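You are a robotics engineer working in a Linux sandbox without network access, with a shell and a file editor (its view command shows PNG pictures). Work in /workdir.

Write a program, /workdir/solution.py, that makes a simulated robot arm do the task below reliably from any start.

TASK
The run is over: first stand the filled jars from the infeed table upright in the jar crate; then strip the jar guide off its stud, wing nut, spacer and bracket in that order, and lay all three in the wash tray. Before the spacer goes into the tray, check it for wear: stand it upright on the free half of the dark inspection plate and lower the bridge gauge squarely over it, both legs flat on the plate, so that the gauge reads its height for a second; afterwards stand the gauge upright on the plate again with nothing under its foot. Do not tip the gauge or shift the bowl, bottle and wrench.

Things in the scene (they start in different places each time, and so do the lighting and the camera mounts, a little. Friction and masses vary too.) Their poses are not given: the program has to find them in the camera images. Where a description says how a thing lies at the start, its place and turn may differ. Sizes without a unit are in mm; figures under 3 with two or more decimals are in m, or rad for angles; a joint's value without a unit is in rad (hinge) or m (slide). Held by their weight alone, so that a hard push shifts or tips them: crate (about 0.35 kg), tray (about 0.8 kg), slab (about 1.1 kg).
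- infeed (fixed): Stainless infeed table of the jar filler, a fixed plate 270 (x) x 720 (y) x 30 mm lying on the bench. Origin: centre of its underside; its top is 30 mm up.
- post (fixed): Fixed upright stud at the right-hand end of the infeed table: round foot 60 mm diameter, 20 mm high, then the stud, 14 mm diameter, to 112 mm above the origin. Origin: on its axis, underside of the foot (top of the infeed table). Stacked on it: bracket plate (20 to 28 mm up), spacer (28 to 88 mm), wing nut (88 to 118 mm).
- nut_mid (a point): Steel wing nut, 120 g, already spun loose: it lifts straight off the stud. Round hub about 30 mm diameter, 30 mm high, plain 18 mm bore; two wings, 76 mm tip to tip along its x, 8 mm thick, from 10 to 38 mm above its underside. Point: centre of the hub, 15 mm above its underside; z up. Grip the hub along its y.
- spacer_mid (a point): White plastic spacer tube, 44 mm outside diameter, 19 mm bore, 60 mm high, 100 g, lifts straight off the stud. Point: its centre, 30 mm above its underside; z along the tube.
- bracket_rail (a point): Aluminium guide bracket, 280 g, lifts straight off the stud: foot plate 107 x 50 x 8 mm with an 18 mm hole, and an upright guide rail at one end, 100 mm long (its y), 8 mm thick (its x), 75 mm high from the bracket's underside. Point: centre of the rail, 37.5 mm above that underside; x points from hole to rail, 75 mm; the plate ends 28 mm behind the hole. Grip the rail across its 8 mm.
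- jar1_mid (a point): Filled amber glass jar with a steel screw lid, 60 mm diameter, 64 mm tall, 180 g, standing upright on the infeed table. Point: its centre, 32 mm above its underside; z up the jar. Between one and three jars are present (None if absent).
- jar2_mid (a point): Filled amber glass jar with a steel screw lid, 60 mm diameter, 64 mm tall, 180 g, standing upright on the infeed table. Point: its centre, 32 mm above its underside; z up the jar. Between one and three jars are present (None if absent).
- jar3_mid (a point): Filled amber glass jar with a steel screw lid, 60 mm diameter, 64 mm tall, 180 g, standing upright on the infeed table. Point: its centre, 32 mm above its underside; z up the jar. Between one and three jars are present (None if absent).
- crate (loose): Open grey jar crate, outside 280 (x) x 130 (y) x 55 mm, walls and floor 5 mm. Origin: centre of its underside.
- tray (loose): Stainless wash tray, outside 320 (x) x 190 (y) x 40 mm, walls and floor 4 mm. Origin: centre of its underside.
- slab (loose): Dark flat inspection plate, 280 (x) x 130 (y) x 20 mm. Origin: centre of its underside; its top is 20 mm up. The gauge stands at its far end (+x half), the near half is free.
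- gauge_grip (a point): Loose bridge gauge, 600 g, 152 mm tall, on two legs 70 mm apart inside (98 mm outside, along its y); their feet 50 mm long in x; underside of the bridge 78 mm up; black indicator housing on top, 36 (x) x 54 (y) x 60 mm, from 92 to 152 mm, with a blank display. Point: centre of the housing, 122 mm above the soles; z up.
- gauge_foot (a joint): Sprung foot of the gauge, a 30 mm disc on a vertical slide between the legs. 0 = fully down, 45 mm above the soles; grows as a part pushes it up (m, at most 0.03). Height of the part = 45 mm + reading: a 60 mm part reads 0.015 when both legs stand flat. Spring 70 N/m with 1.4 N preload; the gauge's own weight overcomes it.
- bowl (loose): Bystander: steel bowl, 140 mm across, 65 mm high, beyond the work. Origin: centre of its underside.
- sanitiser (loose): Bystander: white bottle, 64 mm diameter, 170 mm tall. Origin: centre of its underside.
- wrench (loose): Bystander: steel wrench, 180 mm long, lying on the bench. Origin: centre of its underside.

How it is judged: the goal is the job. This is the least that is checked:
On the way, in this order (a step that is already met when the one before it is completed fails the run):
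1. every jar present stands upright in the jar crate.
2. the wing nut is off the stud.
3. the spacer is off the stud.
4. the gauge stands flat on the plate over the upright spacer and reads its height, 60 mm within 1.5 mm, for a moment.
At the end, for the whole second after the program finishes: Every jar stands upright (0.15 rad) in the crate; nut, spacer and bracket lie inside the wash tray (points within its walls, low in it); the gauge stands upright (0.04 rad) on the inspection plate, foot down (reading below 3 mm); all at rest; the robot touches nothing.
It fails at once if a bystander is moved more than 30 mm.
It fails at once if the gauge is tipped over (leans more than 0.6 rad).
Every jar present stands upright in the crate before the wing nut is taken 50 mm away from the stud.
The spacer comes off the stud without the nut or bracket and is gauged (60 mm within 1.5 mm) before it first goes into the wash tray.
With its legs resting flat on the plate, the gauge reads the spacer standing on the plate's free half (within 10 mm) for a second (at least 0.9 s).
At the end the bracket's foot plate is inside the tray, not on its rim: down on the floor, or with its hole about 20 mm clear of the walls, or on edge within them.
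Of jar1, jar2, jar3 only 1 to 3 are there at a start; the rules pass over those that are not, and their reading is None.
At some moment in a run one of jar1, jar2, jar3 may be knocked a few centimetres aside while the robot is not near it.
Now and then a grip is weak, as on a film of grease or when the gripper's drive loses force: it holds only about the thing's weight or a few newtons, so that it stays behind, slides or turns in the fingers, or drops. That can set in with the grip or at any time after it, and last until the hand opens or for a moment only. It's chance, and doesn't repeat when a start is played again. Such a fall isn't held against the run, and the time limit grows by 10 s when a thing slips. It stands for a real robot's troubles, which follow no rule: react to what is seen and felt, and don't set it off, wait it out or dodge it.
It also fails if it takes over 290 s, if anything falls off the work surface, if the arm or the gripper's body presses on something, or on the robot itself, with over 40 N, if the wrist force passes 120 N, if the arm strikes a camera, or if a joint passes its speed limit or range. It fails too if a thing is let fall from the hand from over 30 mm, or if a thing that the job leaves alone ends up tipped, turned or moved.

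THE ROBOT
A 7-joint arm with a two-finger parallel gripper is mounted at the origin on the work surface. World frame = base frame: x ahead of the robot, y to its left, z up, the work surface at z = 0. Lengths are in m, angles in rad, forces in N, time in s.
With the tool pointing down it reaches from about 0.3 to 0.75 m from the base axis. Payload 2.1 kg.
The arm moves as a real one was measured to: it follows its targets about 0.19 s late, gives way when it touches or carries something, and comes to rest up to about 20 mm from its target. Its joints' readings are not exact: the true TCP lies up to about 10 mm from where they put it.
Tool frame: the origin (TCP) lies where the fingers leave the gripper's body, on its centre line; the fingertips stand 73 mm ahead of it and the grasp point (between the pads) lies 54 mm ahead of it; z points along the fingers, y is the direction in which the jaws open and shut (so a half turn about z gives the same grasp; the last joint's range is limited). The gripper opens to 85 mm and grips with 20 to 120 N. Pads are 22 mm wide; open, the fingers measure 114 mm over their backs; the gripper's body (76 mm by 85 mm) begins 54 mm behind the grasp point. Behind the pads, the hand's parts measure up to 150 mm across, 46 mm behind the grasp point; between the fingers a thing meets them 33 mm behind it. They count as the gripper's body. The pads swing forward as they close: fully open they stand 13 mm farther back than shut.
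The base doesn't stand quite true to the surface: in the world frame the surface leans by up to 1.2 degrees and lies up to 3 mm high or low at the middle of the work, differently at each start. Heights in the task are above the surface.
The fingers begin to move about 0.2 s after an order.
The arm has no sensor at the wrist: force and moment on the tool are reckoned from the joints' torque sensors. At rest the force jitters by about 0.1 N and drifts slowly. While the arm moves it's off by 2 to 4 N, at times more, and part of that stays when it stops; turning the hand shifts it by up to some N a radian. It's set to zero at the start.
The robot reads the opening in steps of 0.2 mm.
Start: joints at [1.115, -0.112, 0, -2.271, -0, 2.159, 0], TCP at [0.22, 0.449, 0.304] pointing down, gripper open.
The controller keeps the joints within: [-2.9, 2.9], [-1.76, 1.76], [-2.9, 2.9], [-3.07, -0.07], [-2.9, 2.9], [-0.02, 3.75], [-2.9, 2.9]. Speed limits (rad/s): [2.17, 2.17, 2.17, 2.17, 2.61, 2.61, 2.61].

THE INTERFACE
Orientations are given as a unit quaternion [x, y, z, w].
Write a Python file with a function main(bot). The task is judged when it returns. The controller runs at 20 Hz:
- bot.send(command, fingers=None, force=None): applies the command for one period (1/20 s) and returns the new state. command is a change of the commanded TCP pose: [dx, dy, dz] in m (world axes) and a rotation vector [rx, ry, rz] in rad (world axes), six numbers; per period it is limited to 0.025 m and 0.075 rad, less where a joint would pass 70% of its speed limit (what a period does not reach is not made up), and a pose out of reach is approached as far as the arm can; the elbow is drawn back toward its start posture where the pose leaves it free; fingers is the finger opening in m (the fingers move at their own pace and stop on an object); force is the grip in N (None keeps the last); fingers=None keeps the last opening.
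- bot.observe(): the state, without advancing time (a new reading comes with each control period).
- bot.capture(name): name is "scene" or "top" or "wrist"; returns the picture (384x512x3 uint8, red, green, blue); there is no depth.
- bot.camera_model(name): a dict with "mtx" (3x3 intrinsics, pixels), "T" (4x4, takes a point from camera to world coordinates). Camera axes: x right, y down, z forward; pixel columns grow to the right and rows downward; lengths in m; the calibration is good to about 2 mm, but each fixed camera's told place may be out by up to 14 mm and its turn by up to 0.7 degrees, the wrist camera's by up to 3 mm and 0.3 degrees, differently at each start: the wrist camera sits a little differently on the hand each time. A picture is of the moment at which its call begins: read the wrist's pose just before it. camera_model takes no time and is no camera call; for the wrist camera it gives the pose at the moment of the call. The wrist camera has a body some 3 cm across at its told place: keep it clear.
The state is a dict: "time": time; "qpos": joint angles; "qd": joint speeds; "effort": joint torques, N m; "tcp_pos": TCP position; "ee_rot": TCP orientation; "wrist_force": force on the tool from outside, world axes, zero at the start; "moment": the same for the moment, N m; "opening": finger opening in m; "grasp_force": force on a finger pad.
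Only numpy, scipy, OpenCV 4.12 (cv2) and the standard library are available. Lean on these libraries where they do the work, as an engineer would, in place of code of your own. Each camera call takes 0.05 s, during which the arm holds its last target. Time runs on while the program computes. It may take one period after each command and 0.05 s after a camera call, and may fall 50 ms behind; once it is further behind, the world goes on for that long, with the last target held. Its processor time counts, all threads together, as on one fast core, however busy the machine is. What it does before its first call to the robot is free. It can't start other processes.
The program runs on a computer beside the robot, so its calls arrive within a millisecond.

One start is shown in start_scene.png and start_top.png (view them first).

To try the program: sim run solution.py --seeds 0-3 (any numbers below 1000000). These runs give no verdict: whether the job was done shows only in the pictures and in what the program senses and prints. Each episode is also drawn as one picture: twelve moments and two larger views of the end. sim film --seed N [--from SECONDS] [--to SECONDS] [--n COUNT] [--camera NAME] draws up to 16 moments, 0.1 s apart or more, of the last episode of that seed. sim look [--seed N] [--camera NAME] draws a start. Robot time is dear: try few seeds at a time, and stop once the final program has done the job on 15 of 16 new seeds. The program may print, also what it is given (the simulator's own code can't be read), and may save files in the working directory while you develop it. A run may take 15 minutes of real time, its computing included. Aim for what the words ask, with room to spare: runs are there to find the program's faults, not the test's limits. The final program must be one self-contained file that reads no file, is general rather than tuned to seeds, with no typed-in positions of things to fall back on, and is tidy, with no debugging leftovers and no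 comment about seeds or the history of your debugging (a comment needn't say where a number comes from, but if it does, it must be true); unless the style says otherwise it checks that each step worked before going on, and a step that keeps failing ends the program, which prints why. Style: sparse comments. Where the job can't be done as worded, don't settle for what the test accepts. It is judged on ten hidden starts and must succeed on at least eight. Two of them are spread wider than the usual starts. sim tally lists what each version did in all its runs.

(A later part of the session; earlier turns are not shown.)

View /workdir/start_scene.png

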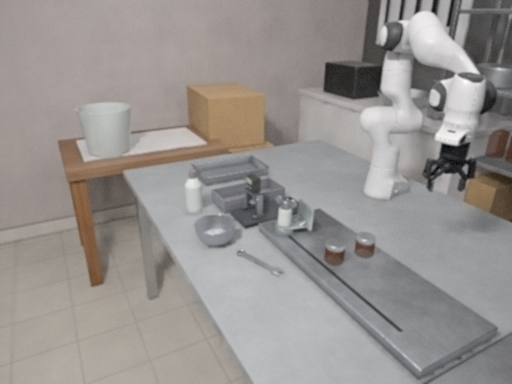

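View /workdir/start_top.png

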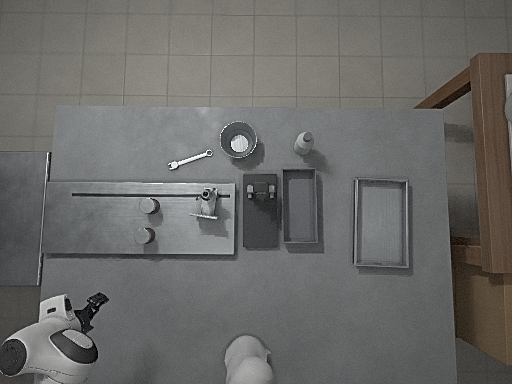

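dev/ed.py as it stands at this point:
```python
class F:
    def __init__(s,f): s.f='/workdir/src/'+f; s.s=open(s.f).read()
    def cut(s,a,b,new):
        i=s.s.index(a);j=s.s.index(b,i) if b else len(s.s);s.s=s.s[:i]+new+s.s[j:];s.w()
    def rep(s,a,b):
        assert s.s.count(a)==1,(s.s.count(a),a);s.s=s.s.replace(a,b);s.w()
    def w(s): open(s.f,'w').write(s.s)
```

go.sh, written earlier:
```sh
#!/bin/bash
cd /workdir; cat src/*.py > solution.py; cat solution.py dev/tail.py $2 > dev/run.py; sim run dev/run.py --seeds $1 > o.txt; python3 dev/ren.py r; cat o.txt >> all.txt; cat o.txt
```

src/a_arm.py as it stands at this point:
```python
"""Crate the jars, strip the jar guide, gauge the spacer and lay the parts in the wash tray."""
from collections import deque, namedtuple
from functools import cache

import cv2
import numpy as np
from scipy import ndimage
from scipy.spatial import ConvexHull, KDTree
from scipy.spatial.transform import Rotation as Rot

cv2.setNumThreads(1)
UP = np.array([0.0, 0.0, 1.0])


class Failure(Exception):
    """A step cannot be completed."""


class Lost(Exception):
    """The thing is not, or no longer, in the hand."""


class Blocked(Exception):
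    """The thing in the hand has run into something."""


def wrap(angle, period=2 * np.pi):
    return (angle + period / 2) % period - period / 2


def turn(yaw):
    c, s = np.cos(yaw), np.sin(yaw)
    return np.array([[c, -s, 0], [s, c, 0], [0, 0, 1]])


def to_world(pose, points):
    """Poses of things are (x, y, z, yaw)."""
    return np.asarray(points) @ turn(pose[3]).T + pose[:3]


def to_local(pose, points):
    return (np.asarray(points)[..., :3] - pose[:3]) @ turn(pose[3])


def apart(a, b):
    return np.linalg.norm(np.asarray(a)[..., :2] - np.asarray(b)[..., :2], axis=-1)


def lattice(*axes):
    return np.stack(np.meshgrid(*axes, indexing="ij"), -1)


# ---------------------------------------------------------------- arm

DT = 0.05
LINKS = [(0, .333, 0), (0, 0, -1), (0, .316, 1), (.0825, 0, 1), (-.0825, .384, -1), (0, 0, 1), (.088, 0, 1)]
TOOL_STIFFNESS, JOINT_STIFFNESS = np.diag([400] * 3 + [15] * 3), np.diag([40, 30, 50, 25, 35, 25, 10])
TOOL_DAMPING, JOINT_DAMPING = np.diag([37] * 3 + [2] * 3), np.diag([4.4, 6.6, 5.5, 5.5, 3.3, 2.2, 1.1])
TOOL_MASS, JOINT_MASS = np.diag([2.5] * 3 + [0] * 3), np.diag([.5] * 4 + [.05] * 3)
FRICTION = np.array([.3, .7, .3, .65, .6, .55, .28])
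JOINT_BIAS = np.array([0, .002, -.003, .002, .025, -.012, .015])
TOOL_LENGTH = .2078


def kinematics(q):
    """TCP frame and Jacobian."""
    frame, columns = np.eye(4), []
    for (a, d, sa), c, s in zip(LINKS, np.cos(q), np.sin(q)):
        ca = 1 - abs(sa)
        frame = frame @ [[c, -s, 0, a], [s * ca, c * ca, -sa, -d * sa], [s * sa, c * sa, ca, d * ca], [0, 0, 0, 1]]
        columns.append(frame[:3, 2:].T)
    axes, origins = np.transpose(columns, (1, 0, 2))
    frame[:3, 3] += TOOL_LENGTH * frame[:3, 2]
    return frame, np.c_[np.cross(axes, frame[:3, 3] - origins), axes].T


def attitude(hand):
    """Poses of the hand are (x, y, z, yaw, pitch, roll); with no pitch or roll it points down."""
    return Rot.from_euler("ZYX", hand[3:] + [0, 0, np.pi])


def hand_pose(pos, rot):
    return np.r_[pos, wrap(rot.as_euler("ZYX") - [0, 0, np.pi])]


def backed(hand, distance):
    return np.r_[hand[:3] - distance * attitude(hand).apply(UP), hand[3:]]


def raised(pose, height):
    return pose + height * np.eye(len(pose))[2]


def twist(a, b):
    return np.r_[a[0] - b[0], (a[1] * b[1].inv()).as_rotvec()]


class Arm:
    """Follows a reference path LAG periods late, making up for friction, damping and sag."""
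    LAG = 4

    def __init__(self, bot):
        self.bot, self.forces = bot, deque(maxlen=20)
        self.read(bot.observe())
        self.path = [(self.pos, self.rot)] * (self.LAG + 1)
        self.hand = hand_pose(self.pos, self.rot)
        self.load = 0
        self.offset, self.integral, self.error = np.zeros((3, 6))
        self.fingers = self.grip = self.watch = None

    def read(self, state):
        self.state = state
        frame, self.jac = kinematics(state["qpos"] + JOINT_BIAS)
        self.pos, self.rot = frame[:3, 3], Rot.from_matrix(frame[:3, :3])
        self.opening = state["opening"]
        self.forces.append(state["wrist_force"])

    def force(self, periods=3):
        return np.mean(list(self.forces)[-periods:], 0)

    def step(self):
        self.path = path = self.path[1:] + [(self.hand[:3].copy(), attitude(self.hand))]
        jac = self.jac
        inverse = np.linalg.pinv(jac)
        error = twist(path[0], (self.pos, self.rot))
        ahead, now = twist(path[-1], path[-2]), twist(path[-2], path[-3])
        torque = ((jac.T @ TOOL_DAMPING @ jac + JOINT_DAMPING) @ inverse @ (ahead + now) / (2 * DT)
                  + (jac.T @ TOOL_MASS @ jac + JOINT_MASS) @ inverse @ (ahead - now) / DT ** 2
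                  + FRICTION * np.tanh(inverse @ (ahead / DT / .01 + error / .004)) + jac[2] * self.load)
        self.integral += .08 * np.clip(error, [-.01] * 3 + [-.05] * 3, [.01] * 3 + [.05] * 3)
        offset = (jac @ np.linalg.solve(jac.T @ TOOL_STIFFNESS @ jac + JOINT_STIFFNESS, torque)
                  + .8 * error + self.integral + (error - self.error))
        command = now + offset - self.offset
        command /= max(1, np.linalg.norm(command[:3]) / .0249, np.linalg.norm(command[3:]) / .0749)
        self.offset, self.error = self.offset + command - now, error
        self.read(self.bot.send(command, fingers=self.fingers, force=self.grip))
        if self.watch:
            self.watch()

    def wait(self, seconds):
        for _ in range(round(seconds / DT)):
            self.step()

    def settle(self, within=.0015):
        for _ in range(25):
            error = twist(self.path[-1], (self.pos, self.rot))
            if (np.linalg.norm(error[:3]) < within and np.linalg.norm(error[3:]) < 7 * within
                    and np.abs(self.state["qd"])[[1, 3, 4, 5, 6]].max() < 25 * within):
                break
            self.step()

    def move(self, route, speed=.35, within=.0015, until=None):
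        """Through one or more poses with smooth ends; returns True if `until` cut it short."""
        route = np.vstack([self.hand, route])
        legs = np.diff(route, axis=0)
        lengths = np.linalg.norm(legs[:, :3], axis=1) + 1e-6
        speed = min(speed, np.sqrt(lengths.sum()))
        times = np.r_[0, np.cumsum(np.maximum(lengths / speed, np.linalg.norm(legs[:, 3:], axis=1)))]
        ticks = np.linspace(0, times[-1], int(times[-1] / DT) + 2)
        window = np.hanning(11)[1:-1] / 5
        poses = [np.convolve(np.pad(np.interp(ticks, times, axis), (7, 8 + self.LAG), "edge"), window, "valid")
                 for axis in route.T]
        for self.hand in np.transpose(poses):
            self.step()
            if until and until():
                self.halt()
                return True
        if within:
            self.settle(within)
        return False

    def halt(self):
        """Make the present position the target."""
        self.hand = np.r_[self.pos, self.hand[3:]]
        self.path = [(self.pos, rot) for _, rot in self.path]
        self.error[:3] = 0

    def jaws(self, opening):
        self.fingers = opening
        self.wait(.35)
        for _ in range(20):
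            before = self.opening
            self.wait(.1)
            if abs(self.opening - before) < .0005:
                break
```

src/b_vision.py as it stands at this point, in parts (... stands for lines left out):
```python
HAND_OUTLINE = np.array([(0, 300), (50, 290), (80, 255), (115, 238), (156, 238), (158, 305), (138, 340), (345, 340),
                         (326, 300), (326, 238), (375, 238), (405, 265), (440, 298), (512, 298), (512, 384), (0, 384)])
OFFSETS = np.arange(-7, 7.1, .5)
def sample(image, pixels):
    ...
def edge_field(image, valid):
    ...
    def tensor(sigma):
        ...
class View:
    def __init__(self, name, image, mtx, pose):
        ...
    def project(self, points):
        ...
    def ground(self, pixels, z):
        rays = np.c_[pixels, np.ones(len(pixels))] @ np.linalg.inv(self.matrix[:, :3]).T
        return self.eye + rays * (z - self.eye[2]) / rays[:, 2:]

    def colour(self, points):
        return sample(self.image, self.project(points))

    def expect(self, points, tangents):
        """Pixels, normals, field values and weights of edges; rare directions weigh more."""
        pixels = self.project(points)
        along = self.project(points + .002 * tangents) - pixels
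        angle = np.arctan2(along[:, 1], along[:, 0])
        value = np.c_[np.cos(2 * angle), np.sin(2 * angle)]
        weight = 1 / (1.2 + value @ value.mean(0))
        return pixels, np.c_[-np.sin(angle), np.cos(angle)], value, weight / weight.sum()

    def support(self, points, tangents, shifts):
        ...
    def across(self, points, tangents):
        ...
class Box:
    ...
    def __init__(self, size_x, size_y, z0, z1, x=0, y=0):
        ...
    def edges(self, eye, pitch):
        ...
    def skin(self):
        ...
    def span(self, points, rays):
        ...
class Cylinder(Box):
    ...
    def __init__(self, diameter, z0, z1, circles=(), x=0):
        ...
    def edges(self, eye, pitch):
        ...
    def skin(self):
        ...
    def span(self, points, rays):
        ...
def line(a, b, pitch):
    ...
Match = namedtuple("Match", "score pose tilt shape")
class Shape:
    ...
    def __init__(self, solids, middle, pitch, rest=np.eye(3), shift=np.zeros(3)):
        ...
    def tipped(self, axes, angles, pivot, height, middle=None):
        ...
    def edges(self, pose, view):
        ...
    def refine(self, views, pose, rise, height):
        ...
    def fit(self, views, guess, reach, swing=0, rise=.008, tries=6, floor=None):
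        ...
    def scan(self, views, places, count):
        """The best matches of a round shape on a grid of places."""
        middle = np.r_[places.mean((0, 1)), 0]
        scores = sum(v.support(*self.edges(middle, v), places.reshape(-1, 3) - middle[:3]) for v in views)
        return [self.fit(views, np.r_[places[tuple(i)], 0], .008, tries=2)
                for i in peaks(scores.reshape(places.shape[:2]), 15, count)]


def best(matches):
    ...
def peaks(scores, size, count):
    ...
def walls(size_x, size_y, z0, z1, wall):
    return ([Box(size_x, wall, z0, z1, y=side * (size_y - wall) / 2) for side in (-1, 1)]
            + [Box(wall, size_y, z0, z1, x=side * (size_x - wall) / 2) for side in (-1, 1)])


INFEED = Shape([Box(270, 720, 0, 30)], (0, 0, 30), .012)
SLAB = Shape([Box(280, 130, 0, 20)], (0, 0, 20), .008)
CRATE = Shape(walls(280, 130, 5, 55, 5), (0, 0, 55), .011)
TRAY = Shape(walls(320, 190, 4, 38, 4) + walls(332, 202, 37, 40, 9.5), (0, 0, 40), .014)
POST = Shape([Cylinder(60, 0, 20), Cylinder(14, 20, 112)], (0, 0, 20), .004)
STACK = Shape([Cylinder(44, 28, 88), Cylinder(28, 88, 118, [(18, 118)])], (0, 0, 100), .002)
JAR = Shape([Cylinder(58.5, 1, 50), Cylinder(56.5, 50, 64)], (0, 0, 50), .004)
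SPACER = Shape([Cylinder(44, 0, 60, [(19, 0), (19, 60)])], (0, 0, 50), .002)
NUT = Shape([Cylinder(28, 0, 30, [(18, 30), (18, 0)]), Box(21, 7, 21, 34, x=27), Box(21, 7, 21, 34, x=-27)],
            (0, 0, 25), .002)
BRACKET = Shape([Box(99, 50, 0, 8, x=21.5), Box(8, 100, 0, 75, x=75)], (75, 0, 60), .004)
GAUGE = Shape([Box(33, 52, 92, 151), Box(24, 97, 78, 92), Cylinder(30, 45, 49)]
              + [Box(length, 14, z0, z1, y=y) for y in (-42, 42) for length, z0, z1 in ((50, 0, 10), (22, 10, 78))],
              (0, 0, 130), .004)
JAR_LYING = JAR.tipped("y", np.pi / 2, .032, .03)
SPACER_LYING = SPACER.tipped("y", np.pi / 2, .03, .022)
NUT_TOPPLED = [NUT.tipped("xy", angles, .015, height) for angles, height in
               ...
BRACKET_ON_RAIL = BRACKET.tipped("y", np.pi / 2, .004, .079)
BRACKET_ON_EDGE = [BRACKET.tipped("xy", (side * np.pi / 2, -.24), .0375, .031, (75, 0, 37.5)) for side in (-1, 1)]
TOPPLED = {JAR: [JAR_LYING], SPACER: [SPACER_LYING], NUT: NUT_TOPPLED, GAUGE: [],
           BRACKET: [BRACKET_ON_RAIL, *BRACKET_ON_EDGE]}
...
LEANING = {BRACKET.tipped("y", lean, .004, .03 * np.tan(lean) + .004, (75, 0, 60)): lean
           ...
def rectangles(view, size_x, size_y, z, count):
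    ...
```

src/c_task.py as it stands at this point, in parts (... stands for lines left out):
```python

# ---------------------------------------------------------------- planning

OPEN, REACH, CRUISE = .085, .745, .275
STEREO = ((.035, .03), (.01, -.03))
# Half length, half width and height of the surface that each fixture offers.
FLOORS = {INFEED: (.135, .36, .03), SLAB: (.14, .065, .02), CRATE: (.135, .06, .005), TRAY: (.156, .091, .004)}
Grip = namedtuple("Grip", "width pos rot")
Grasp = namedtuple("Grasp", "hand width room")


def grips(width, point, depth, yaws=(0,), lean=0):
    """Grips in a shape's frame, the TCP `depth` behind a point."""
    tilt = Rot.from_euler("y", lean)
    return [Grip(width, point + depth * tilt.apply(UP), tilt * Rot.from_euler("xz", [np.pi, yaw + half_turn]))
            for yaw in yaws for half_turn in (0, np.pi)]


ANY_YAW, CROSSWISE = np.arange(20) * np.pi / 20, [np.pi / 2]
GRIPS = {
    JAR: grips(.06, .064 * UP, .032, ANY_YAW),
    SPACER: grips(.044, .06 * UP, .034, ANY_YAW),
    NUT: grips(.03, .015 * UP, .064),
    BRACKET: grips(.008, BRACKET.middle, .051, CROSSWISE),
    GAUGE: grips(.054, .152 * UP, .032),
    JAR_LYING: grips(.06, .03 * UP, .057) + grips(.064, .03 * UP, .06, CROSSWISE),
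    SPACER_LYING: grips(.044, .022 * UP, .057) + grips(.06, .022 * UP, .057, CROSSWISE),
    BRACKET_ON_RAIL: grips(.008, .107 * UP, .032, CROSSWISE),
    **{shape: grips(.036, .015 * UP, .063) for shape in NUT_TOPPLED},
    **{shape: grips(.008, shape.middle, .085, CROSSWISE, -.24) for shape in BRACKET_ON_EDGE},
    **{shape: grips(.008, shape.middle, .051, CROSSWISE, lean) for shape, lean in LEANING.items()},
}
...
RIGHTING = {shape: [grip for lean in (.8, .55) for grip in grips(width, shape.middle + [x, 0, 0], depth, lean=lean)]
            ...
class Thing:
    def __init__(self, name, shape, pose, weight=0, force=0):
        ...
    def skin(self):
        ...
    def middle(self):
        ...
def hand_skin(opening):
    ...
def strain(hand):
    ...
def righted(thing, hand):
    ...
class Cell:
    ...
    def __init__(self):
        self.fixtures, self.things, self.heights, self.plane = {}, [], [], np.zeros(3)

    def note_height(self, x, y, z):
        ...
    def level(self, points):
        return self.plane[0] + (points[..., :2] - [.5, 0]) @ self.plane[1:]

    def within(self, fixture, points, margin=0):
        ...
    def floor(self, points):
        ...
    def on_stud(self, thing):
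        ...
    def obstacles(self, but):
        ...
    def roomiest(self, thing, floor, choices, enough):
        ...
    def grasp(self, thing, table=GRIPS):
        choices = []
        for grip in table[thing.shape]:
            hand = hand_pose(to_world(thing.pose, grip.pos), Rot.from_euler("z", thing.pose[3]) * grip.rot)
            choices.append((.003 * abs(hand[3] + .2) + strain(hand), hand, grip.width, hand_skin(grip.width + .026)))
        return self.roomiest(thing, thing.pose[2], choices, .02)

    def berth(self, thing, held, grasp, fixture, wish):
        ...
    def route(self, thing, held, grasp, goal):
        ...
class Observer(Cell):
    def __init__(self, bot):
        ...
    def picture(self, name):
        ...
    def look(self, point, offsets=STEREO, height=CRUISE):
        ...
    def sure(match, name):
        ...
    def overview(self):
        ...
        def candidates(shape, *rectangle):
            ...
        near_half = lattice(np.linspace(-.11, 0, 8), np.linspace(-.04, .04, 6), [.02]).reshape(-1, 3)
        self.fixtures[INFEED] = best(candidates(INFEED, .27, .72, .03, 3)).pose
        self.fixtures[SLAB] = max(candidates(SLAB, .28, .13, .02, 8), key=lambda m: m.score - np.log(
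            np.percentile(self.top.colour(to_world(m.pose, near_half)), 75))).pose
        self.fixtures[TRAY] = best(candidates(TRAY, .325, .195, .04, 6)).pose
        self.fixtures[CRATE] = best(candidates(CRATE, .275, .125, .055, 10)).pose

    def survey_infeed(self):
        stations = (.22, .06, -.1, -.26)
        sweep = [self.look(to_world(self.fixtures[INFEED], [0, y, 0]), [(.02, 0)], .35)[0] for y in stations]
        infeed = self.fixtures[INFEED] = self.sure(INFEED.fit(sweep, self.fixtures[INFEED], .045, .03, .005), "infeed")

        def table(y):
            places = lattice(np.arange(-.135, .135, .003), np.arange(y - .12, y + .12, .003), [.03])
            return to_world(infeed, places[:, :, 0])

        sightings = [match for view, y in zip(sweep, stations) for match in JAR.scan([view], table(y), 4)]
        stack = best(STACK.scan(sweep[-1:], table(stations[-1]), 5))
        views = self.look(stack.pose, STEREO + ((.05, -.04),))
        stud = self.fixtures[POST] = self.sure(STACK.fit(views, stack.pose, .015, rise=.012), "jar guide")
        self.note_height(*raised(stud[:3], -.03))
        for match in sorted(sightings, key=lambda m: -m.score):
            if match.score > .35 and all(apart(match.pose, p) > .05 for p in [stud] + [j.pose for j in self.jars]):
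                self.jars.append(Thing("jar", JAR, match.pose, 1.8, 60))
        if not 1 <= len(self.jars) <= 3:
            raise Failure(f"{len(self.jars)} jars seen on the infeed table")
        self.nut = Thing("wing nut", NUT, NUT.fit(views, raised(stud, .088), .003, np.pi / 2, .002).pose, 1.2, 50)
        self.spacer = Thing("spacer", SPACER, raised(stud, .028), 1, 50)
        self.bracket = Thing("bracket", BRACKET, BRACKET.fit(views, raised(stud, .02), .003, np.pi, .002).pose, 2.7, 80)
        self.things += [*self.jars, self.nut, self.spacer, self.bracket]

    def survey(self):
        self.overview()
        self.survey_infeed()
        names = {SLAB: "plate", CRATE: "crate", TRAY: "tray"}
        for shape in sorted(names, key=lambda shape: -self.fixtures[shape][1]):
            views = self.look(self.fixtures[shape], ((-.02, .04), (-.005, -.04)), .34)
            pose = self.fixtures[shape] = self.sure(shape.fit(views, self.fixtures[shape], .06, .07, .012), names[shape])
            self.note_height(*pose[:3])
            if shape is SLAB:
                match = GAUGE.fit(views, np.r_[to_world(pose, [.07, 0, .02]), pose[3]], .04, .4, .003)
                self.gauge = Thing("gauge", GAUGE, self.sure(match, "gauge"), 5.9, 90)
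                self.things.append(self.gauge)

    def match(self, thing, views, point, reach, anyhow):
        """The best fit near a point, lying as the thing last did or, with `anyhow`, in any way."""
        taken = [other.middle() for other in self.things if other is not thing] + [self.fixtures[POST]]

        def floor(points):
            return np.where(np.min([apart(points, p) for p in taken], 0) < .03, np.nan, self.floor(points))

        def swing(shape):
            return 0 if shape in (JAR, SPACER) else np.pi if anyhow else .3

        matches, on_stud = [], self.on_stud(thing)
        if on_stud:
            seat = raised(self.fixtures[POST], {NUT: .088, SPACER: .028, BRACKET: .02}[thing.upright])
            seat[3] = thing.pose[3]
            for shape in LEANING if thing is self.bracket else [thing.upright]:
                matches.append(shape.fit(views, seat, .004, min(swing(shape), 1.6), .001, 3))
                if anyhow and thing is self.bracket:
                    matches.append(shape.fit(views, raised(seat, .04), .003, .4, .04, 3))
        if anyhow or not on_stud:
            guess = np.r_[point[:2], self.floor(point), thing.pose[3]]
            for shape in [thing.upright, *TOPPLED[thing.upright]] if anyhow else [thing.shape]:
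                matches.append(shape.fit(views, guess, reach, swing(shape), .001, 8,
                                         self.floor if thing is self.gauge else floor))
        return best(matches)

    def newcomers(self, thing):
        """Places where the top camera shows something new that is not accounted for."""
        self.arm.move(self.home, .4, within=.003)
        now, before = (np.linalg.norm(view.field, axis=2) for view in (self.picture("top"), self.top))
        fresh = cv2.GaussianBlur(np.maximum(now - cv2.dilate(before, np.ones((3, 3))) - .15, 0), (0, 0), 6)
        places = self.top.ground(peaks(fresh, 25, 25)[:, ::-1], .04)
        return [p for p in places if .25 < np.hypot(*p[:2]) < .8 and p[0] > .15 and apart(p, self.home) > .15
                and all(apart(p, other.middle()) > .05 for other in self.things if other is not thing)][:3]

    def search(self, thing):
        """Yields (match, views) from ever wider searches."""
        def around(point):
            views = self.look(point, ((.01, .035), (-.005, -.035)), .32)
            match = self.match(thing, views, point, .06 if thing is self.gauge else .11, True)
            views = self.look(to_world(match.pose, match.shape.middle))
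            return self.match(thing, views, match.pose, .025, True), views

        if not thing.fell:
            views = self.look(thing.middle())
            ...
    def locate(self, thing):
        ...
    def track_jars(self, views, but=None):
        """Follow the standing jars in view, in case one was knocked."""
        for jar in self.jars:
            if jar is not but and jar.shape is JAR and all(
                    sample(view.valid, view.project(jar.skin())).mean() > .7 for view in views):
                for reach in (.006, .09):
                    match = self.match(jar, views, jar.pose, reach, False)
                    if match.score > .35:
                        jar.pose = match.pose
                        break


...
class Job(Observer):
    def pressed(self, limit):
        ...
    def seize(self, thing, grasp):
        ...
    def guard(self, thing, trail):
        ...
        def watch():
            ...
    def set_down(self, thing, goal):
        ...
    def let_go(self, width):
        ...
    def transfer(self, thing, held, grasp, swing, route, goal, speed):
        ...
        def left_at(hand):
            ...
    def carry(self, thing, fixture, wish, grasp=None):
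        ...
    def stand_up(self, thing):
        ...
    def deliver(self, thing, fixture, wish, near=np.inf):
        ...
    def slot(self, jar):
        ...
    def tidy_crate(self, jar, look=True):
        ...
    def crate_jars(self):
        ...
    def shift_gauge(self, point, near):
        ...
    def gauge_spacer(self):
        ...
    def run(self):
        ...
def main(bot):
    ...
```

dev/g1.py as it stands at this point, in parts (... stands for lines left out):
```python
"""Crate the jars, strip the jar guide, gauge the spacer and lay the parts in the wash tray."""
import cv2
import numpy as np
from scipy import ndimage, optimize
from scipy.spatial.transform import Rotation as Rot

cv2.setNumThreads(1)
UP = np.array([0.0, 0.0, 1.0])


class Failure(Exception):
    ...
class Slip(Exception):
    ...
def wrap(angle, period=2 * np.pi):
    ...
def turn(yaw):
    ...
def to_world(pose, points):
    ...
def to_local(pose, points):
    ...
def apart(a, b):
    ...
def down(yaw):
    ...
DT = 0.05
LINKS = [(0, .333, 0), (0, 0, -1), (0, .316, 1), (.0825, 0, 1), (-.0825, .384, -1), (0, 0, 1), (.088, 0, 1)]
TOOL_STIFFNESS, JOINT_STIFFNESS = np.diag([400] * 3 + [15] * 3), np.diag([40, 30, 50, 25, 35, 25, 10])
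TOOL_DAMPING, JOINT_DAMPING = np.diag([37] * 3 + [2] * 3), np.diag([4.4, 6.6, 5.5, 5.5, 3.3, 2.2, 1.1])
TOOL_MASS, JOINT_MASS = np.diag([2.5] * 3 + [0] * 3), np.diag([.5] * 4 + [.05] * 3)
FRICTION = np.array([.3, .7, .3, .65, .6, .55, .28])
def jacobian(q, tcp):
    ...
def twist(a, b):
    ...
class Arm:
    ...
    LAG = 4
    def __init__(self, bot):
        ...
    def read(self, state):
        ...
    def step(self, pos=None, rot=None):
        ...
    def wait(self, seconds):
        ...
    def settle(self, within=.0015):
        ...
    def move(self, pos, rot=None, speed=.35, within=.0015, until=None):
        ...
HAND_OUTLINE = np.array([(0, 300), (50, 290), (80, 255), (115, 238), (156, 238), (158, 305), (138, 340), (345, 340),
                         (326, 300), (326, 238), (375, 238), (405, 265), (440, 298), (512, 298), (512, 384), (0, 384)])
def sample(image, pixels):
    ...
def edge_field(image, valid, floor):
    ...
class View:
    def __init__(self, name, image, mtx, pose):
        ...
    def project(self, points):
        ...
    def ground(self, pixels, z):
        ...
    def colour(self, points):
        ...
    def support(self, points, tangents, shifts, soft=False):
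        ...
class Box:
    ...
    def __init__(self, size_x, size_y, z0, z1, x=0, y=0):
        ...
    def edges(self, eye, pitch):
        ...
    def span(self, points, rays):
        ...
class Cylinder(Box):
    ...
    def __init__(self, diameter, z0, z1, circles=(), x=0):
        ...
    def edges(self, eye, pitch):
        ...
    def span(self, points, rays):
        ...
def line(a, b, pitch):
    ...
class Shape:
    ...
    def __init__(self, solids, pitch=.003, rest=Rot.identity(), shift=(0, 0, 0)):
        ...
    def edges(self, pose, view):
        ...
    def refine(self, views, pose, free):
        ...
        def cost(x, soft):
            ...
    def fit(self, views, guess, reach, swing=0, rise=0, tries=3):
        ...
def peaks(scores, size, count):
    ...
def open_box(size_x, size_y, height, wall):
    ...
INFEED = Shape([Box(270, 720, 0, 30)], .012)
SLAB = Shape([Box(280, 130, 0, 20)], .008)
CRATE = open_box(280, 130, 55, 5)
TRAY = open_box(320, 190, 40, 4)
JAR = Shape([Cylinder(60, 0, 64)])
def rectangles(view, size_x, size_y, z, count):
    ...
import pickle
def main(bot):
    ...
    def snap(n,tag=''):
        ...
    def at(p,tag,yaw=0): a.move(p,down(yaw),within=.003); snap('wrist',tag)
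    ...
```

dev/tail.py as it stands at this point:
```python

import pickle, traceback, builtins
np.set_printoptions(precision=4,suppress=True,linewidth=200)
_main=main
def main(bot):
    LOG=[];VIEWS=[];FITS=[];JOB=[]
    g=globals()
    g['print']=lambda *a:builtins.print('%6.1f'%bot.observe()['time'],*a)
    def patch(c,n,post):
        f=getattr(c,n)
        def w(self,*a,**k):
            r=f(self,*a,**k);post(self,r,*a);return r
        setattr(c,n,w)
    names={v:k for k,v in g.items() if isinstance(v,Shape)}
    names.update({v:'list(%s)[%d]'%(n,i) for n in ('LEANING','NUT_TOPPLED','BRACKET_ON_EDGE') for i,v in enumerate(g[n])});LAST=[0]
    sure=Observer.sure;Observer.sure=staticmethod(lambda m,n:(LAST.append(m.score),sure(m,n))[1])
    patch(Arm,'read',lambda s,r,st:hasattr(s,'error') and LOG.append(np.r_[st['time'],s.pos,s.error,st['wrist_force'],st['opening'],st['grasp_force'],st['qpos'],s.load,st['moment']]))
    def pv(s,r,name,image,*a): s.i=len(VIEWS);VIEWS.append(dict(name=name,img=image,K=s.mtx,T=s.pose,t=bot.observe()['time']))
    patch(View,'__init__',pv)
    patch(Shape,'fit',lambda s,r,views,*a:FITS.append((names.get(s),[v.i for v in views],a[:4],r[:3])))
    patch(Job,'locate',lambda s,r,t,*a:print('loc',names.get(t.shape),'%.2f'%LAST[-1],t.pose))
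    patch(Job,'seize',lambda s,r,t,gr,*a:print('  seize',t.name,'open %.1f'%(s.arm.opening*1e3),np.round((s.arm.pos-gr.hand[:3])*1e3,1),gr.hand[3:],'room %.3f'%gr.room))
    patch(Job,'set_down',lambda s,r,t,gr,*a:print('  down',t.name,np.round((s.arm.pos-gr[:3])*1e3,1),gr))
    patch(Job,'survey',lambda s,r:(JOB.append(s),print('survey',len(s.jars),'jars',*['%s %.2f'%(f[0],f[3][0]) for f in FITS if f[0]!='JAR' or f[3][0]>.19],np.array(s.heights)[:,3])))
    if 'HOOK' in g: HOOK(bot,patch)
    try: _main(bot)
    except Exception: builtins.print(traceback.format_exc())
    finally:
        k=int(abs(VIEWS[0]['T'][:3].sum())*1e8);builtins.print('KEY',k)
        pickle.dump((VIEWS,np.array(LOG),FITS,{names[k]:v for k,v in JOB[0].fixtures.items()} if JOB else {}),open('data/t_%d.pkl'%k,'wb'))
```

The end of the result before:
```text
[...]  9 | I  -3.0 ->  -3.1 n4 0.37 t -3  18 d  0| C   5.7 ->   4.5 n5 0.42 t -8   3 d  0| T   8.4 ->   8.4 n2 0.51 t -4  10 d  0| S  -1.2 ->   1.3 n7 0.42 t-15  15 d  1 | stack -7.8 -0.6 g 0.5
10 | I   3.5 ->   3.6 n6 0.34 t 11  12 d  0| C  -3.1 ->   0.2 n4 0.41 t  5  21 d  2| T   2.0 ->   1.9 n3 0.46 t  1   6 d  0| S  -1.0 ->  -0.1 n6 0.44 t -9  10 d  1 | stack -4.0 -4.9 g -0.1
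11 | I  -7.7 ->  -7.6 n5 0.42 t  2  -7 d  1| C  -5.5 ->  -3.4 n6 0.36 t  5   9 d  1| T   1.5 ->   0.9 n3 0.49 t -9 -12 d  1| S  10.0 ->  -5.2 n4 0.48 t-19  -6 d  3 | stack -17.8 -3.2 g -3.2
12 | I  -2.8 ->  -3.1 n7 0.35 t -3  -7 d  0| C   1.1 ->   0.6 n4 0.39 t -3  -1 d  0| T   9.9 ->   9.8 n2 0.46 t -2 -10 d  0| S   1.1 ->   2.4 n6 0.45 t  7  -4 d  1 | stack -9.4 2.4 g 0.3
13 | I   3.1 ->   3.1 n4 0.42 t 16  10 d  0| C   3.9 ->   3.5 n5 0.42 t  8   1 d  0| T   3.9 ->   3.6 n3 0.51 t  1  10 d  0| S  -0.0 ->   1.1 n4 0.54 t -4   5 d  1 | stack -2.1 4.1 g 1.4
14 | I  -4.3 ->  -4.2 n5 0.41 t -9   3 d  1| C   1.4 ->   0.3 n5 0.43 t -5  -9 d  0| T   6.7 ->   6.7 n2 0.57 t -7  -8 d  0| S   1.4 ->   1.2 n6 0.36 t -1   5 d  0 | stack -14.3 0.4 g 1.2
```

```bash
cd /workdir; python3 - <<'E'
import sys;sys.path.insert(0,'dev')
from ed import F
a=F('a_arm.py')
a.cut("        route = np.vstack([self.hand","        ticks =",'''        route = np.vstack([self.hand, route])
        if len(route) < 5:
            route = np.vstack([np.linspace(a, b, 12) for a, b in zip(route, route[1:])])
        legs = np.diff(route, axis=0)
        lengths = np.linalg.norm(legs[:, :3], axis=1) + 1e-6
        spans = (lengths / min(speed, np.sqrt(lengths.sum())), np.linalg.norm(legs[:, 3:], axis=1),
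                 np.abs(np.diff(elbow_angles(route))))
        times = np.r_[0, np.cumsum(np.max(spans, 0))]
''')
a.rep("def twist",'''def elbow_angles(hands):
    wrist = hands[:, :3] - TOOL_LENGTH * attitude(hands).apply(UP)
    span = np.hypot(apart(wrist, [0, 0]) - .088, wrist[:, 2] - .333)
    return np.arccos(np.clip((.327 ** 2 + .393 ** 2 - span ** 2) / (2 * .327 * .393), -1, 1))


def twist''')
a.rep("hand[3:] + [0, 0, np.pi]","hand[..., 3:] + [0, 0, np.pi]")
a.rep('"""Through one or more poses with smooth ends;','"""Through one or more poses, turning hand and elbow at up to 1 rad/s;')
v=F('b_vision.py')
v.rep("Box(8, 100, 0, 75, x=75)]","Box(8, 100, 0, 75, x=75), Cylinder(18, 7, 8)]")
v.rep("Cylinder(28, 88, 118","Cylinder(27, 88, 118");v.rep("Cylinder(28, 0, 30","Cylinder(27, 0, 30")
v.rep(".008, tries=2)",".008, 0, .002, 2)")
v.rep("    def expect",'''    def shows(self, points):
        return sample(self.valid, self.project(points)).mean()

    def expect''')
c=F('c_task.py')
c.rep("((.035, .03), (.01, -.03))","((.06, .025), (0, -.025))")
c.rep("JAR: grips(.06, .064 * UP, .032,","JAR: grips(.06, .064 * UP, .034,")
c.rep("GAUGE: grips(.054, .152 * UP, .032)","GAUGE: grips(.054, .152 * UP, .034)")
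c.rep("SPACER: grips(.044, .06 * UP, .034, ANY_YAW),","SPACER: grips(.044, .06 * UP, .034, ANY_YAW) + grips(.044, .06 * UP, .047, ANY_YAW),")
c.rep("choices.append((.003 * abs(hand[3] + .2) + strain(hand), hand,","cost = .003 * max(abs(hand[3]), 3 * hand[3] - 1.2) + strain(hand)\n            choices.append((cost, hand,")
c.cut("        self.fixtures, self.things, self.heights","    def level",'''        self.fixtures, self.things, self.plane = {}, [], np.zeros(3)

''')
c.rep("(points[..., :2] - [.5, 0]) @","points[..., :2] @")
c.cut("    def survey_infeed","    def match",'''    def survey(self):
        self.overview()
        fixtures, names = self.fixtures, {INFEED: "infeed", SLAB: "plate", CRATE: "crate", TRAY: "tray"}
        stations = (.22, .06, -.1, -.26)
        sweep = [self.look(to_world(fixtures[INFEED], [0, y, 0]), [(.02, 0)], .35)[0] for y in stations]
        fixtures[INFEED] = INFEED.fit(sweep, fixtures[INFEED], .045, .03, .005).pose
        stack = best(STACK.scan(sweep[-1:], self.table(stations[-1]), 5)).pose
        close_ups = self.look(stack, STEREO + ((.05, -.04),))
        views = {INFEED: sweep}
        for shape in sorted((SLAB, CRATE, TRAY), key=lambda shape: -fixtures[shape][1]):
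            views[shape] = self.look(fixtures[shape], ((-.02, .04), (-.005, -.04)), .34)
            fixtures[shape] = shape.fit(views[shape], fixtures[shape], .06, .07, .012).pose

        equations = []
        for shape, name in names.items():
            skin = to_world(fixtures[shape], shape.skin)
            useful = [view for view in sum(views.values(), close_ups) if view in views[shape] or view.shows(skin) > .6]
            match = shape.fit(useful, fixtures[shape] * [1, 1, 0, 1], .014, .02, .012)
            x, y, z, _ = fixtures[shape] = self.sure(match, name)
            equations += [(1, x, y, z), (0, .2, 0, -.2 * match.tilt[1])]
        equations = np.array(equations)
        self.plane = optimize.least_squares(lambda plane: equations @ np.r_[plane, -1] / .002, self.plane,
                                            loss="soft_l1").x
        self.find_guide(close_ups, stack)
        self.find_jars(sweep, stations)
        place = to_world(fixtures[SLAB], [.07, 0, 0])
        match = GAUGE.fit(views[SLAB], np.r_[place[:2], self.floor(place), fixtures[SLAB][3]], .04, .4, .002)
        self.gauge = Thing("gauge", GAUGE, self.sure(match, "gauge"), 5.9, 90)
        self.things = [*self.jars, self.nut, self.spacer, self.bracket, self.gauge]

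    def table(self, y):
        """A grid of places on a stretch of the infeed table."""
        places = lattice(np.arange(-.135, .135, .003), np.arange(y - .12, y + .12, .003), [.03])
        return to_world(self.fixtures[INFEED], places[:, :, 0])

    def find_guide(self, views, guess):
        match = STACK.fit(views, np.r_[guess[:2], self.floor(guess), 0], .015, 0, .002, 10)
        stud = self.fixtures[POST] = self.sure(match, "jar guide")
        self.nut = Thing("wing nut", NUT, NUT.fit(views, raised(stud, .088), .003, np.pi / 2, .001).pose, 1.2, 50)
        self.spacer = Thing("spacer", SPACER, raised(stud, .028), 1, 50)
        self.bracket = Thing("bracket", BRACKET, BRACKET.fit(views, raised(stud, .02), .003, np.pi, .001).pose, 2.7, 80)

    def find_jars(self, views, stations):
        sightings = [match for view, y in zip(views, stations) for match in JAR.scan([view], self.table(y), 4)]
        for match in sorted(sightings, key=lambda match: -match.score):
            taken = [self.fixtures[POST]] + [jar.pose for jar in self.jars]
            if match.score > .35 and apart(match.pose, taken).min() > .05:
                self.jars.append(Thing("jar", JAR, match.pose, 1.8, 60))
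        if not 1 <= len(self.jars) <= 3:
            raise Failure(f"{len(self.jars)} jars seen on the infeed table")

''')
c.rep('''all(
                    sample(view.valid, view.project(jar.skin())).mean() > .7 for view in views):''','all(view.shows(jar.skin()) > .7 for view in views):')
a.rep("import ndimage","import ndimage, optimize")
E
sed -i 's/np.array(s.heights)\[:,3\]/s.plane,"stud dz %.1f"%((s.fixtures[POST][2]-s.floor(s.fixtures[POST]))*1e3)/; s/f\[3\]\[0\]>.19/f[3][0]>.28/' dev/tail.py; time ./go.sh 2-5 | grep -v drawn
```

```text
seed 2: ran (235.06 s, 12.01 s of it while the program computed)
  peaks (forces smoothed over 0.04 s; joint_speed as a share of its limit): {'wrist_N': 20.64, 'joint_speed': 0.7}
  printed:
      20.5 survey 3 jars INFEED 0.42 STACK 0.38 STACK 0.17 STACK 0.12 STACK 0.13 STACK 0.13 CRATE 0.46 SLAB 0.40 TRAY 0.58 INFEED 0.42 SLAB 0.38 CRATE 0.41 TRAY 0.58 STACK 0.33 NUT 0.32 BRACKET 0.35 JAR 0.55 JAR 0.51 JAR 0.54 JAR 0.50 JAR 0.56 GAUGE 0.48 [ 0.0005 -0.0009  0.008 ] stud dz 1.7
      24.3 loc JAR 0.47 [ 0.4792  0.2275  0.0327 -0.0076]
      27.4   seize jar open 58.8 [ 1.  -0.7  1.9] [-0.0076  0.      0.    ] room 0.018
      34.0   down jar [-1.1 -0.6  0. ] [ 0.5805 -0.1521  0.1018  0.0072  0.      0.    ]
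      37.6 loc JAR 0.55 [ 0.5808 -0.1517  0.0031  0.013 ]
      40.9 loc JAR 0.46 [0.4215 0.3074 0.0328 0.1574]
      44.0   seize jar open 58.8 [ 1.  -0.4  1.9] [0.0003 0.     0.    ] room 0.020
      50.4   down jar [ 0.1  0.7 -1.3] [ 0.5045 -0.1526  0.1019  0.0072  0.      0.    ]
      54.0 loc JAR 0.53 [ 0.5051 -0.152   0.003   0.169 ]
      57.2 loc JAR 0.47 [ 0.5368  0.3173  0.033  -0.0886]
      60.4   seize jar open 59.0 [ 0.6 -0.2  1.9] [0.0684 0.     0.    ] room 0.020
      65.2   down jar [ 2.4  1.2 60.5] [ 0.4285 -0.1532  0.1019  0.0072  0.      0.    ]
      65.2 the place for the jar is taken
      72.0   down jar [-0.2  0.4 -0.3] [ 0.5372  0.3169  0.1321  0.0669 -0.001  -0.0012]
      76.8 loc JAR 0.52 [ 0.5808 -0.1515  0.0029  0.0908]
      78.7 loc JAR 0.59 [ 0.4799 -0.1228  0.003   0.1748]
      80.6 loc JAR 0.54 [ 0.4804 -0.1233  0.0029  0.1877]
      86.3   seize jar open 58.8 [ 0.1 -1.1  1.4] [-1.5402  0.      0.    ] room 0.012
      87.3 the jar slipped out of the fingers
      92.0 loc JAR 0.55 [ 0.5807 -0.1517  0.0031  0.1133]
      97.7 loc JAR 0.54 [ 0.4857 -0.1233  0.0031  0.1908]
     101.0   seize jar open 63.3 [ 0.3 -0.6  2.2] [ 0.0337  0.     -0.    ] room 0.007
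     105.0   down jar [ 1.6 -0.3 21.5] [ 0.5045 -0.1526  0.1019  0.0072  0.     -0.    ]
     108.7 loc JAR 0.52 [ 0.506  -0.148   0.0051  0.1687]
     115.5 loc JAR 0.46 [ 0.5386  0.3165  0.0332 -0.0879]
     118.5   seize jar open 59.0 [ 0.6 -0.   1.9] [0.0692 0.     0.    ] room 0.020
     123.7   down jar [ 0.6 -1.1 21. ] [ 0.4285 -0.1532  0.1019  0.0072  0.      0.    ]
     127.3 loc JAR 0.49 [ 0.4297 -0.1472  0.0048 -0.1392]
     129.4 loc JAR 0.39 [ 0.6023 -0.1706  0.0075  0.0456]
     131.5 loc JAR 0.50 [ 0.5065 -0.1481  0.0052  0.3022]
     133.8 loc NUT 0.32 [0.5591 0.078  0.121  0.5504]
     136.7   seize wing nut open 28.0 [ 0.4 -0.2  0.4] [0.5504 0.     0.    ] room 0.020
     144.1   down wing nut [ 0.  -0.3  0.4] [ 0.5347 -0.4648  0.0793 -0.0042  0.      0.    ]
     147.9 loc NUT 0.51 [ 0.5358 -0.4647 -0.0001 -0.005 ]
     151.4 loc SPACER 0.45 [ 0.5601  0.0788  0.067  -0.0409]
     154.2   seize spacer open 43.5 [ 0.1 -0.7  0.7] [-0.0409  0.      0.    ] room 0.012
     161.8   down spacer [ 0.4 -0.2 -0.7] [ 0.5141 -0.313   0.1246  0.0235  0.      0.    ]
     165.4 loc SPACER 0.72 [ 0.5181 -0.3123  0.018  -0.1089]
     167.8 loc GAUGE 0.51 [ 0.643  -0.3031  0.0171  0.0921]
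     170.4   seize gauge open 53.1 [-0.  -0.3  0.4] [0.0921 0.     0.    ] room 0.020
     176.1   down gauge [-0.1 -0.5 -0.8] [ 0.5181 -0.3123  0.2031  0.0235  0.      0.    ]
     179.6 loc GAUGE 0.44 [ 0.5182 -0.3122  0.0169  0.0249]
     182.1   seize gauge open 53.1 [-0.1 -0.4  0.7] [0.0249 0.     0.    ] room 0.020
     188.0   down gauge [-0.2 -0.1  2.3] [ 0.6491 -0.3098  0.2028  0.0235  0.      0.    ]
     191.5 loc GAUGE 0.51 [ 0.6491 -0.3095  0.0178  0.0181]
     193.9 loc SPACER 0.72 [ 0.5181 -0.3122  0.018  -0.191 ]
     195.7 loc SPACER 0.72 [ 0.5181 -0.3123  0.018  -0.272 ]
     199.6   seize spacer open 43.9 [ 0.1 -0.4  1.6] [0.0422 0.     0.    ] room 0.020
     205.5   down spacer [0.3 0.1 1.9] [ 0.5144 -0.5367  0.0938 -0.0042  0.      0.    ]
     209.0 loc SPACER 0.68 [ 0.5153 -0.5361 -0.0009 -0.3126]
     213.3 loc list(LEANING)[6] 0.42 [0.562  0.0783 0.0527 3.2259]
     218.8   seize bracket open 6.7 [-4.9 -2.9  8.5] [-1.4865  0.      0.42  ] room 0.020
     228.7   down bracket [0.7 0.3 9.4] [ 0.3626 -0.5041  0.1112 -1.575   0.      0.    ]
     233.8 loc BRACKET 0.57 [ 0.442  -0.5003 -0.0016  3.1397]
     233.8 job done
    KEY 128706944
seed 3: ran (160.97 s, 8.02 s of it while the program computed)
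  peaks (forces smoothed over 0.04 s; joint_speed as a share of its limit): {'wrist_N': 9.63, 'joint_speed': 0.7}
  printed:
      21.4 survey 2 jars INFEED 0.45 STACK 0.41 STACK 0.18 STACK 0.14 STACK 0.14 STACK 0.12 SLAB 0.50 CRATE 0.45 TRAY 0.54 INFEED 0.45 SLAB 0.39 CRATE 0.42 TRAY 0.50 STACK 0.29 NUT 0.36 BRACKET 0.34 JAR 0.53 JAR 0.49 JAR 0.57 JAR 0.40 GAUGE 0.44 [-0.0111  0.0169  0.0022] stud dz 3.2
      25.3 loc JAR 0.50 [ 0.4558  0.3082  0.0281 -0.0013]
      28.4   seize jar open 58.8 [ 0.8 -0.4  1.4] [-0.0013  0.      0.    ] room 0.020
      36.0   down jar [ 0.4  0.4 -0.3] [ 0.4665 -0.2804  0.0991 -0.0353  0.      0.    ]
      39.6 loc JAR 0.58 [ 0.4526 -0.2472 -0.0005 -0.0273]
      43.0 loc JAR 0.48 [ 0.5724  0.3068  0.0298 -0.0545]
      46.2   seize jar open 58.8 [ 0.5 -0.3  1.6] [-0.0545  0.      0.    ] room 0.020
      53.4   down jar [ 0.9  0.1 -1.9] [ 0.3905 -0.2777  0.0979 -0.0353  0.      0.    ]
      57.0 loc JAR 0.58 [ 0.392  -0.2783 -0.0017 -0.0315]
      58.8 loc JAR 0.52 [ 0.4527 -0.248  -0.0004  0.1   ]
      61.3 loc NUT 0.36 [0.6028 0.0687 0.1206 0.4679]
      64.1   seize wing nut open 28.0 [ 0.2 -0.4  0.2] [0.4679 0.     0.    ] room 0.020
      72.0   down wing nut [-1.   0.3  1.7] [ 0.502  -0.4396  0.0794 -0.0525  0.      0.    ]
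      75.8 loc NUT 0.52 [ 0.5028 -0.4404 -0.0003 -0.0425]
      79.5 loc SPACER 0.39 [0.6046 0.0677 0.0653 0.1424]
      82.3   seize spacer open 42.9 [ 0.  -0.2  0.8] [-0.0146  0.      0.    ] room 0.010
      88.7   down spacer [ 0.8  0.  -0.8] [ 0.3974 -0.1318  0.1223  0.0148  0.      0.    ]
      92.3 loc SPACER 0.72 [ 0.4025 -0.1324  0.0159  0.1158]
      94.6 loc GAUGE 0.47 [ 0.5339 -0.1275  0.0171  0.0895]
      97.1   seize gauge open 53.1 [ 0.3 -0.1  0.6] [0.0895 0.     0.    ] room 0.020
     102.8   down gauge [ 0.6 -0.2 -0.3] [ 0.4025 -0.1324  0.2008  0.0148  0.      0.    ]
     106.3 loc GAUGE 0.41 [ 0.403  -0.1332  0.0146  0.0107]
     108.8   seize gauge open 53.1 [-0.   0.4  0.6] [0.0107 0.     0.    ] room 0.020
     114.3   down gauge [-0.5  0.1  1.7] [ 0.5324 -0.1298  0.2028  0.0148  0.      0.    ]
     117.7 loc GAUGE 0.43 [ 0.5331 -0.1301  0.0174  0.0299]
     119.9 loc SPACER 0.73 [ 0.4025 -0.1324  0.0159 -0.0639]
     121.7 loc SPACER 0.74 [ 0.4025 -0.1324  0.0159 -0.247 ]
     124.8   seize spacer open 43.7 [-0.2 -1.1  1.2] [0.0672 0.     0.    ] room 0.020
     130.5   down spacer [ 0.2 -0.2  2.5] [ 0.4783 -0.5105  0.0938 -0.0525  0.      0.    ]
     134.1 loc SPACER 0.68 [ 0.4801 -0.5109 -0.0004 -0.3031]
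     138.8 loc list(LEANING)[6] 0.43 [0.607  0.0679 0.0518 2.9742]
     144.5   seize bracket open 6.9 [-0.4  1.3  1.1] [-1.7381  0.      0.42  ] room 0.020
     154.6   down bracket [ 0.7 -0.6  3.6] [ 0.3281 -0.4705  0.1084 -1.6233  0.      0.    ]
     159.7 loc BRACKET 0.62 [ 0.4061 -0.4766 -0.0027  3.0973]
     159.7 job done
    KEY 130711072
seed 4: ran (141.98 s, 7.28 s of it while the program computed)
  peaks (forces smoothed over 0.04 s; joint_speed as a share of its limit): {'wrist_N': 14.44, 'joint_speed': 0.7}
  printed:
      21.1 survey 1 jars INFEED 0.42 STACK 0.45 STACK 0.15 STACK 0.14 STACK 0.12 STACK 0.16 CRATE 0.49 SLAB 0.62 TRAY 0.47 INFEED 0.42 SLAB 0.57 CRATE 0.45 TRAY 0.47 STACK 0.33 NUT 0.34 BRACKET 0.34 JAR 0.52 JAR 0.31 GAUGE 0.52 [ 0.0046 -0.0041 -0.0064] stud dz 2.1
      25.1 loc JAR 0.49 [ 0.5181  0.2855  0.0304 -0.0194]
      28.2   seize jar open 58.8 [ 0.6 -0.5  1.3] [-0.0194  0.      0.    ] room 0.020
      34.4   down jar [1.1 0.1 6.4] [ 0.3691 -0.0729  0.1066  0.0043  0.      0.    ]
      37.9 loc JAR 0.53 [ 0.3712 -0.0736  0.007   0.0146]
      40.4 loc NUT 0.34 [0.5934 0.1422 0.1211 1.2887]
      44.5   seize wing nut open 28.2 [ 0.3 -0.   0.4] [-1.8529  0.      0.    ] room 0.020
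      52.6   down wing nut [ 0.5 -0.2  0.9] [ 0.5811 -0.4614  0.0882 -0.0425  0.      0.    ]
      56.3 loc NUT 0.48 [ 0.5805 -0.4621  0.0091  3.1035]
      59.9 loc SPACER 0.37 [ 0.5935  0.1431  0.067  -0.1889]
      62.7   seize spacer open 43.3 [ 0.2 -0.8  0.8] [-0.0318  0.      0.    ] room 0.011
      69.8   down spacer [ 0.6  0.2 -2.1] [ 0.3816 -0.2159  0.1314  0.0144  0.      0.    ]
      73.4 loc SPACER 0.73 [ 0.3829 -0.2161  0.0251 -0.2337]
      75.7 loc GAUGE 0.54 [ 0.5141 -0.2196  0.0235  0.0825]
      78.2   seize gauge open 53.1 [0.3 0.2 0.6] [0.0825 0.     0.    ] room 0.020
      83.9   down gauge [ 0.3 -0.3  1.1] [ 0.3829 -0.2161  0.2101  0.0144  0.      0.    ]
      87.4 loc GAUGE 0.48 [ 0.3831 -0.2171  0.024   0.0112]
      89.9   seize gauge open 53.1 [0.  0.6 0.6] [0.0112 0.     0.    ] room 0.020
      95.6   down gauge [ 0.3 -0.3  0.3] [ 0.5165 -0.214   0.2094  0.0144  0.      0.    ]
      99.0 loc GAUGE 0.52 [ 0.5171 -0.2148  0.0235  0.023 ]
     101.1 loc SPACER 0.73 [ 0.383  -0.2161  0.0251 -0.282 ]
     102.8 loc SPACER 0.73 [ 0.3829 -0.2161  0.0251 -0.337 ]
     105.8   seize spacer open 43.9 [-0.5 -1.   1.2] [-0.0228  0.      0.    ] room 0.020
     111.2   down spacer [ 0.2 -0.1  1.6] [ 0.5264 -0.5232  0.1038 -0.0425  0.      0.    ]
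     114.8 loc SPACER 0.63 [ 0.5283 -0.5235  0.0095 -0.262 ]
     119.2 loc list(LEANING)[6] 0.53 [0.595  0.1417 0.0539 3.1422]
     123.9   seize bracket open 7.1 [ 1.3 -1.6  0.2] [-1.5702  0.      0.42  ] room 0.020
     135.6   down bracket [ 0.4 -0.3  3.5] [ 0.3996 -0.4937  0.1211 -1.6133  0.      0.    ]
     140.7 loc BRACKET 0.63 [ 0.476  -0.4956  0.0095  3.1078]
     140.7 job done
    KEY 129917467
seed 5: ran (139.04 s, 7.34 s of it while the program computed)
  peaks (forces smoothed over 0.04 s; joint_speed as a share of its limit): {'wrist_N': 9.24, 'joint_speed': 0.53}
  printed:
      20.6 survey 1 jars INFEED 0.43 STACK 0.42 STACK 0.25 STACK 0.17 STACK 0.14 STACK 0.16 SLAB 0.54 CRATE 0.47 TRAY 0.55 INFEED 0.43 SLAB 0.48 CRATE 0.45 TRAY 0.56 STACK 0.34 NUT 0.33 BRACKET 0.37 JAR 0.51 GAUGE 0.50 [-0.0038  0.0072  0.0137] stud dz 1.2
      24.1 loc JAR 0.46 [ 0.5161  0.3027  0.0331 -0.0096]
      27.3   seize jar open 59.0 [ 0.9 -0.7  1.8] [-0.0096  0.      0.    ] room 0.020
      34.2   down jar [ 0.   0.4 -2. ] [ 0.3347 -0.1954  0.099  -0.0156  0.      0.    ]
      37.9 loc JAR 0.45 [ 0.3998 -0.2117 -0.0004 -0.1131]
      40.6 loc NUT 0.33 [ 0.5922  0.1379  0.1218 -0.0298]
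      43.3   seize wing nut open 28.2 [ 0.5 -0.3  0.5] [-0.0298  0.      0.    ] room 0.020
      51.2   down wing nut [ 0.3 -0.1 -0.8] [ 0.5605 -0.3595  0.0784 -0.0084  0.      0.    ]
      55.0 loc NUT 0.48 [ 0.5609 -0.3596 -0.0012 -0.0094]
      58.8 loc SPACER 0.47 [ 0.5924  0.1387  0.0677 -0.1859]
      61.6   seize spacer open 42.7 [ 0.1 -0.5  0.8] [-0.0288  0.      0.    ] room 0.011
      68.0   down spacer [1.  0.9 0.5] [ 0.3716 -0.0521  0.1252 -0.0298  0.      0.    ]
      71.5 loc SPACER 0.72 [ 0.3773 -0.0507  0.0194 -0.3241]
      73.7 loc GAUGE 0.44 [ 0.4951 -0.0541  0.0194  0.0407]
      76.2   seize gauge open 53.1 [ 0.2 -0.5  0.9] [0.0407 0.     0.    ] room 0.020
      81.7   down gauge [ 0.7 -0.3  1.5] [ 0.3773 -0.0507  0.2046 -0.0298  0.      0.    ]
      85.2 loc GAUGE 0.46 [ 0.379  -0.0503  0.0176 -0.026 ]
      87.7   seize gauge open 53.1 [-0.  -0.2  0.7] [-0.026  0.     0.   ] room 0.020
      93.2   down gauge [-0.3  0.2  0.2] [ 0.5066 -0.0561  0.2044 -0.0298  0.      0.    ]
      96.7 loc GAUGE 0.45 [ 0.5065 -0.0552  0.0193 -0.0306]
      98.8 loc SPACER 0.72 [ 0.3774 -0.0507  0.0195 -0.5159]
     100.5 loc SPACER 0.72 [ 0.3774 -0.0507  0.0194 -0.712 ]
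     103.6   seize spacer open 43.9 [ 0.3 -0.8  1.3] [0.0734 0.     0.    ] room 0.020
     109.4   down spacer [-0.6 -0.4  1.5] [ 0.5399 -0.4313  0.0922 -0.0084  0.      0.    ]
     113.1 loc SPACER 0.68 [ 0.5413 -0.4305 -0.0027 -0.7213]
     117.6 loc list(LEANING)[6] 0.46 [ 0.5947  0.1393  0.0533 -2.9203]
     121.9   seize bracket open 7.1 [1.  0.6 1.8] [-1.3495  0.      0.42  ] room 0.020
     132.7   down bracket [ 0.2 -0.3  3.7] [ 0.3882 -0.398   0.1086 -1.5792  0.      0.    ]
     137.7 loc BRACKET 0.57 [ 0.4619 -0.4008 -0.0015 -3.1452]
     137.7 job done
    KEY 132444978
4 run

real	6m14.551s
user	0m0.088s
sys	0m0.029s
```

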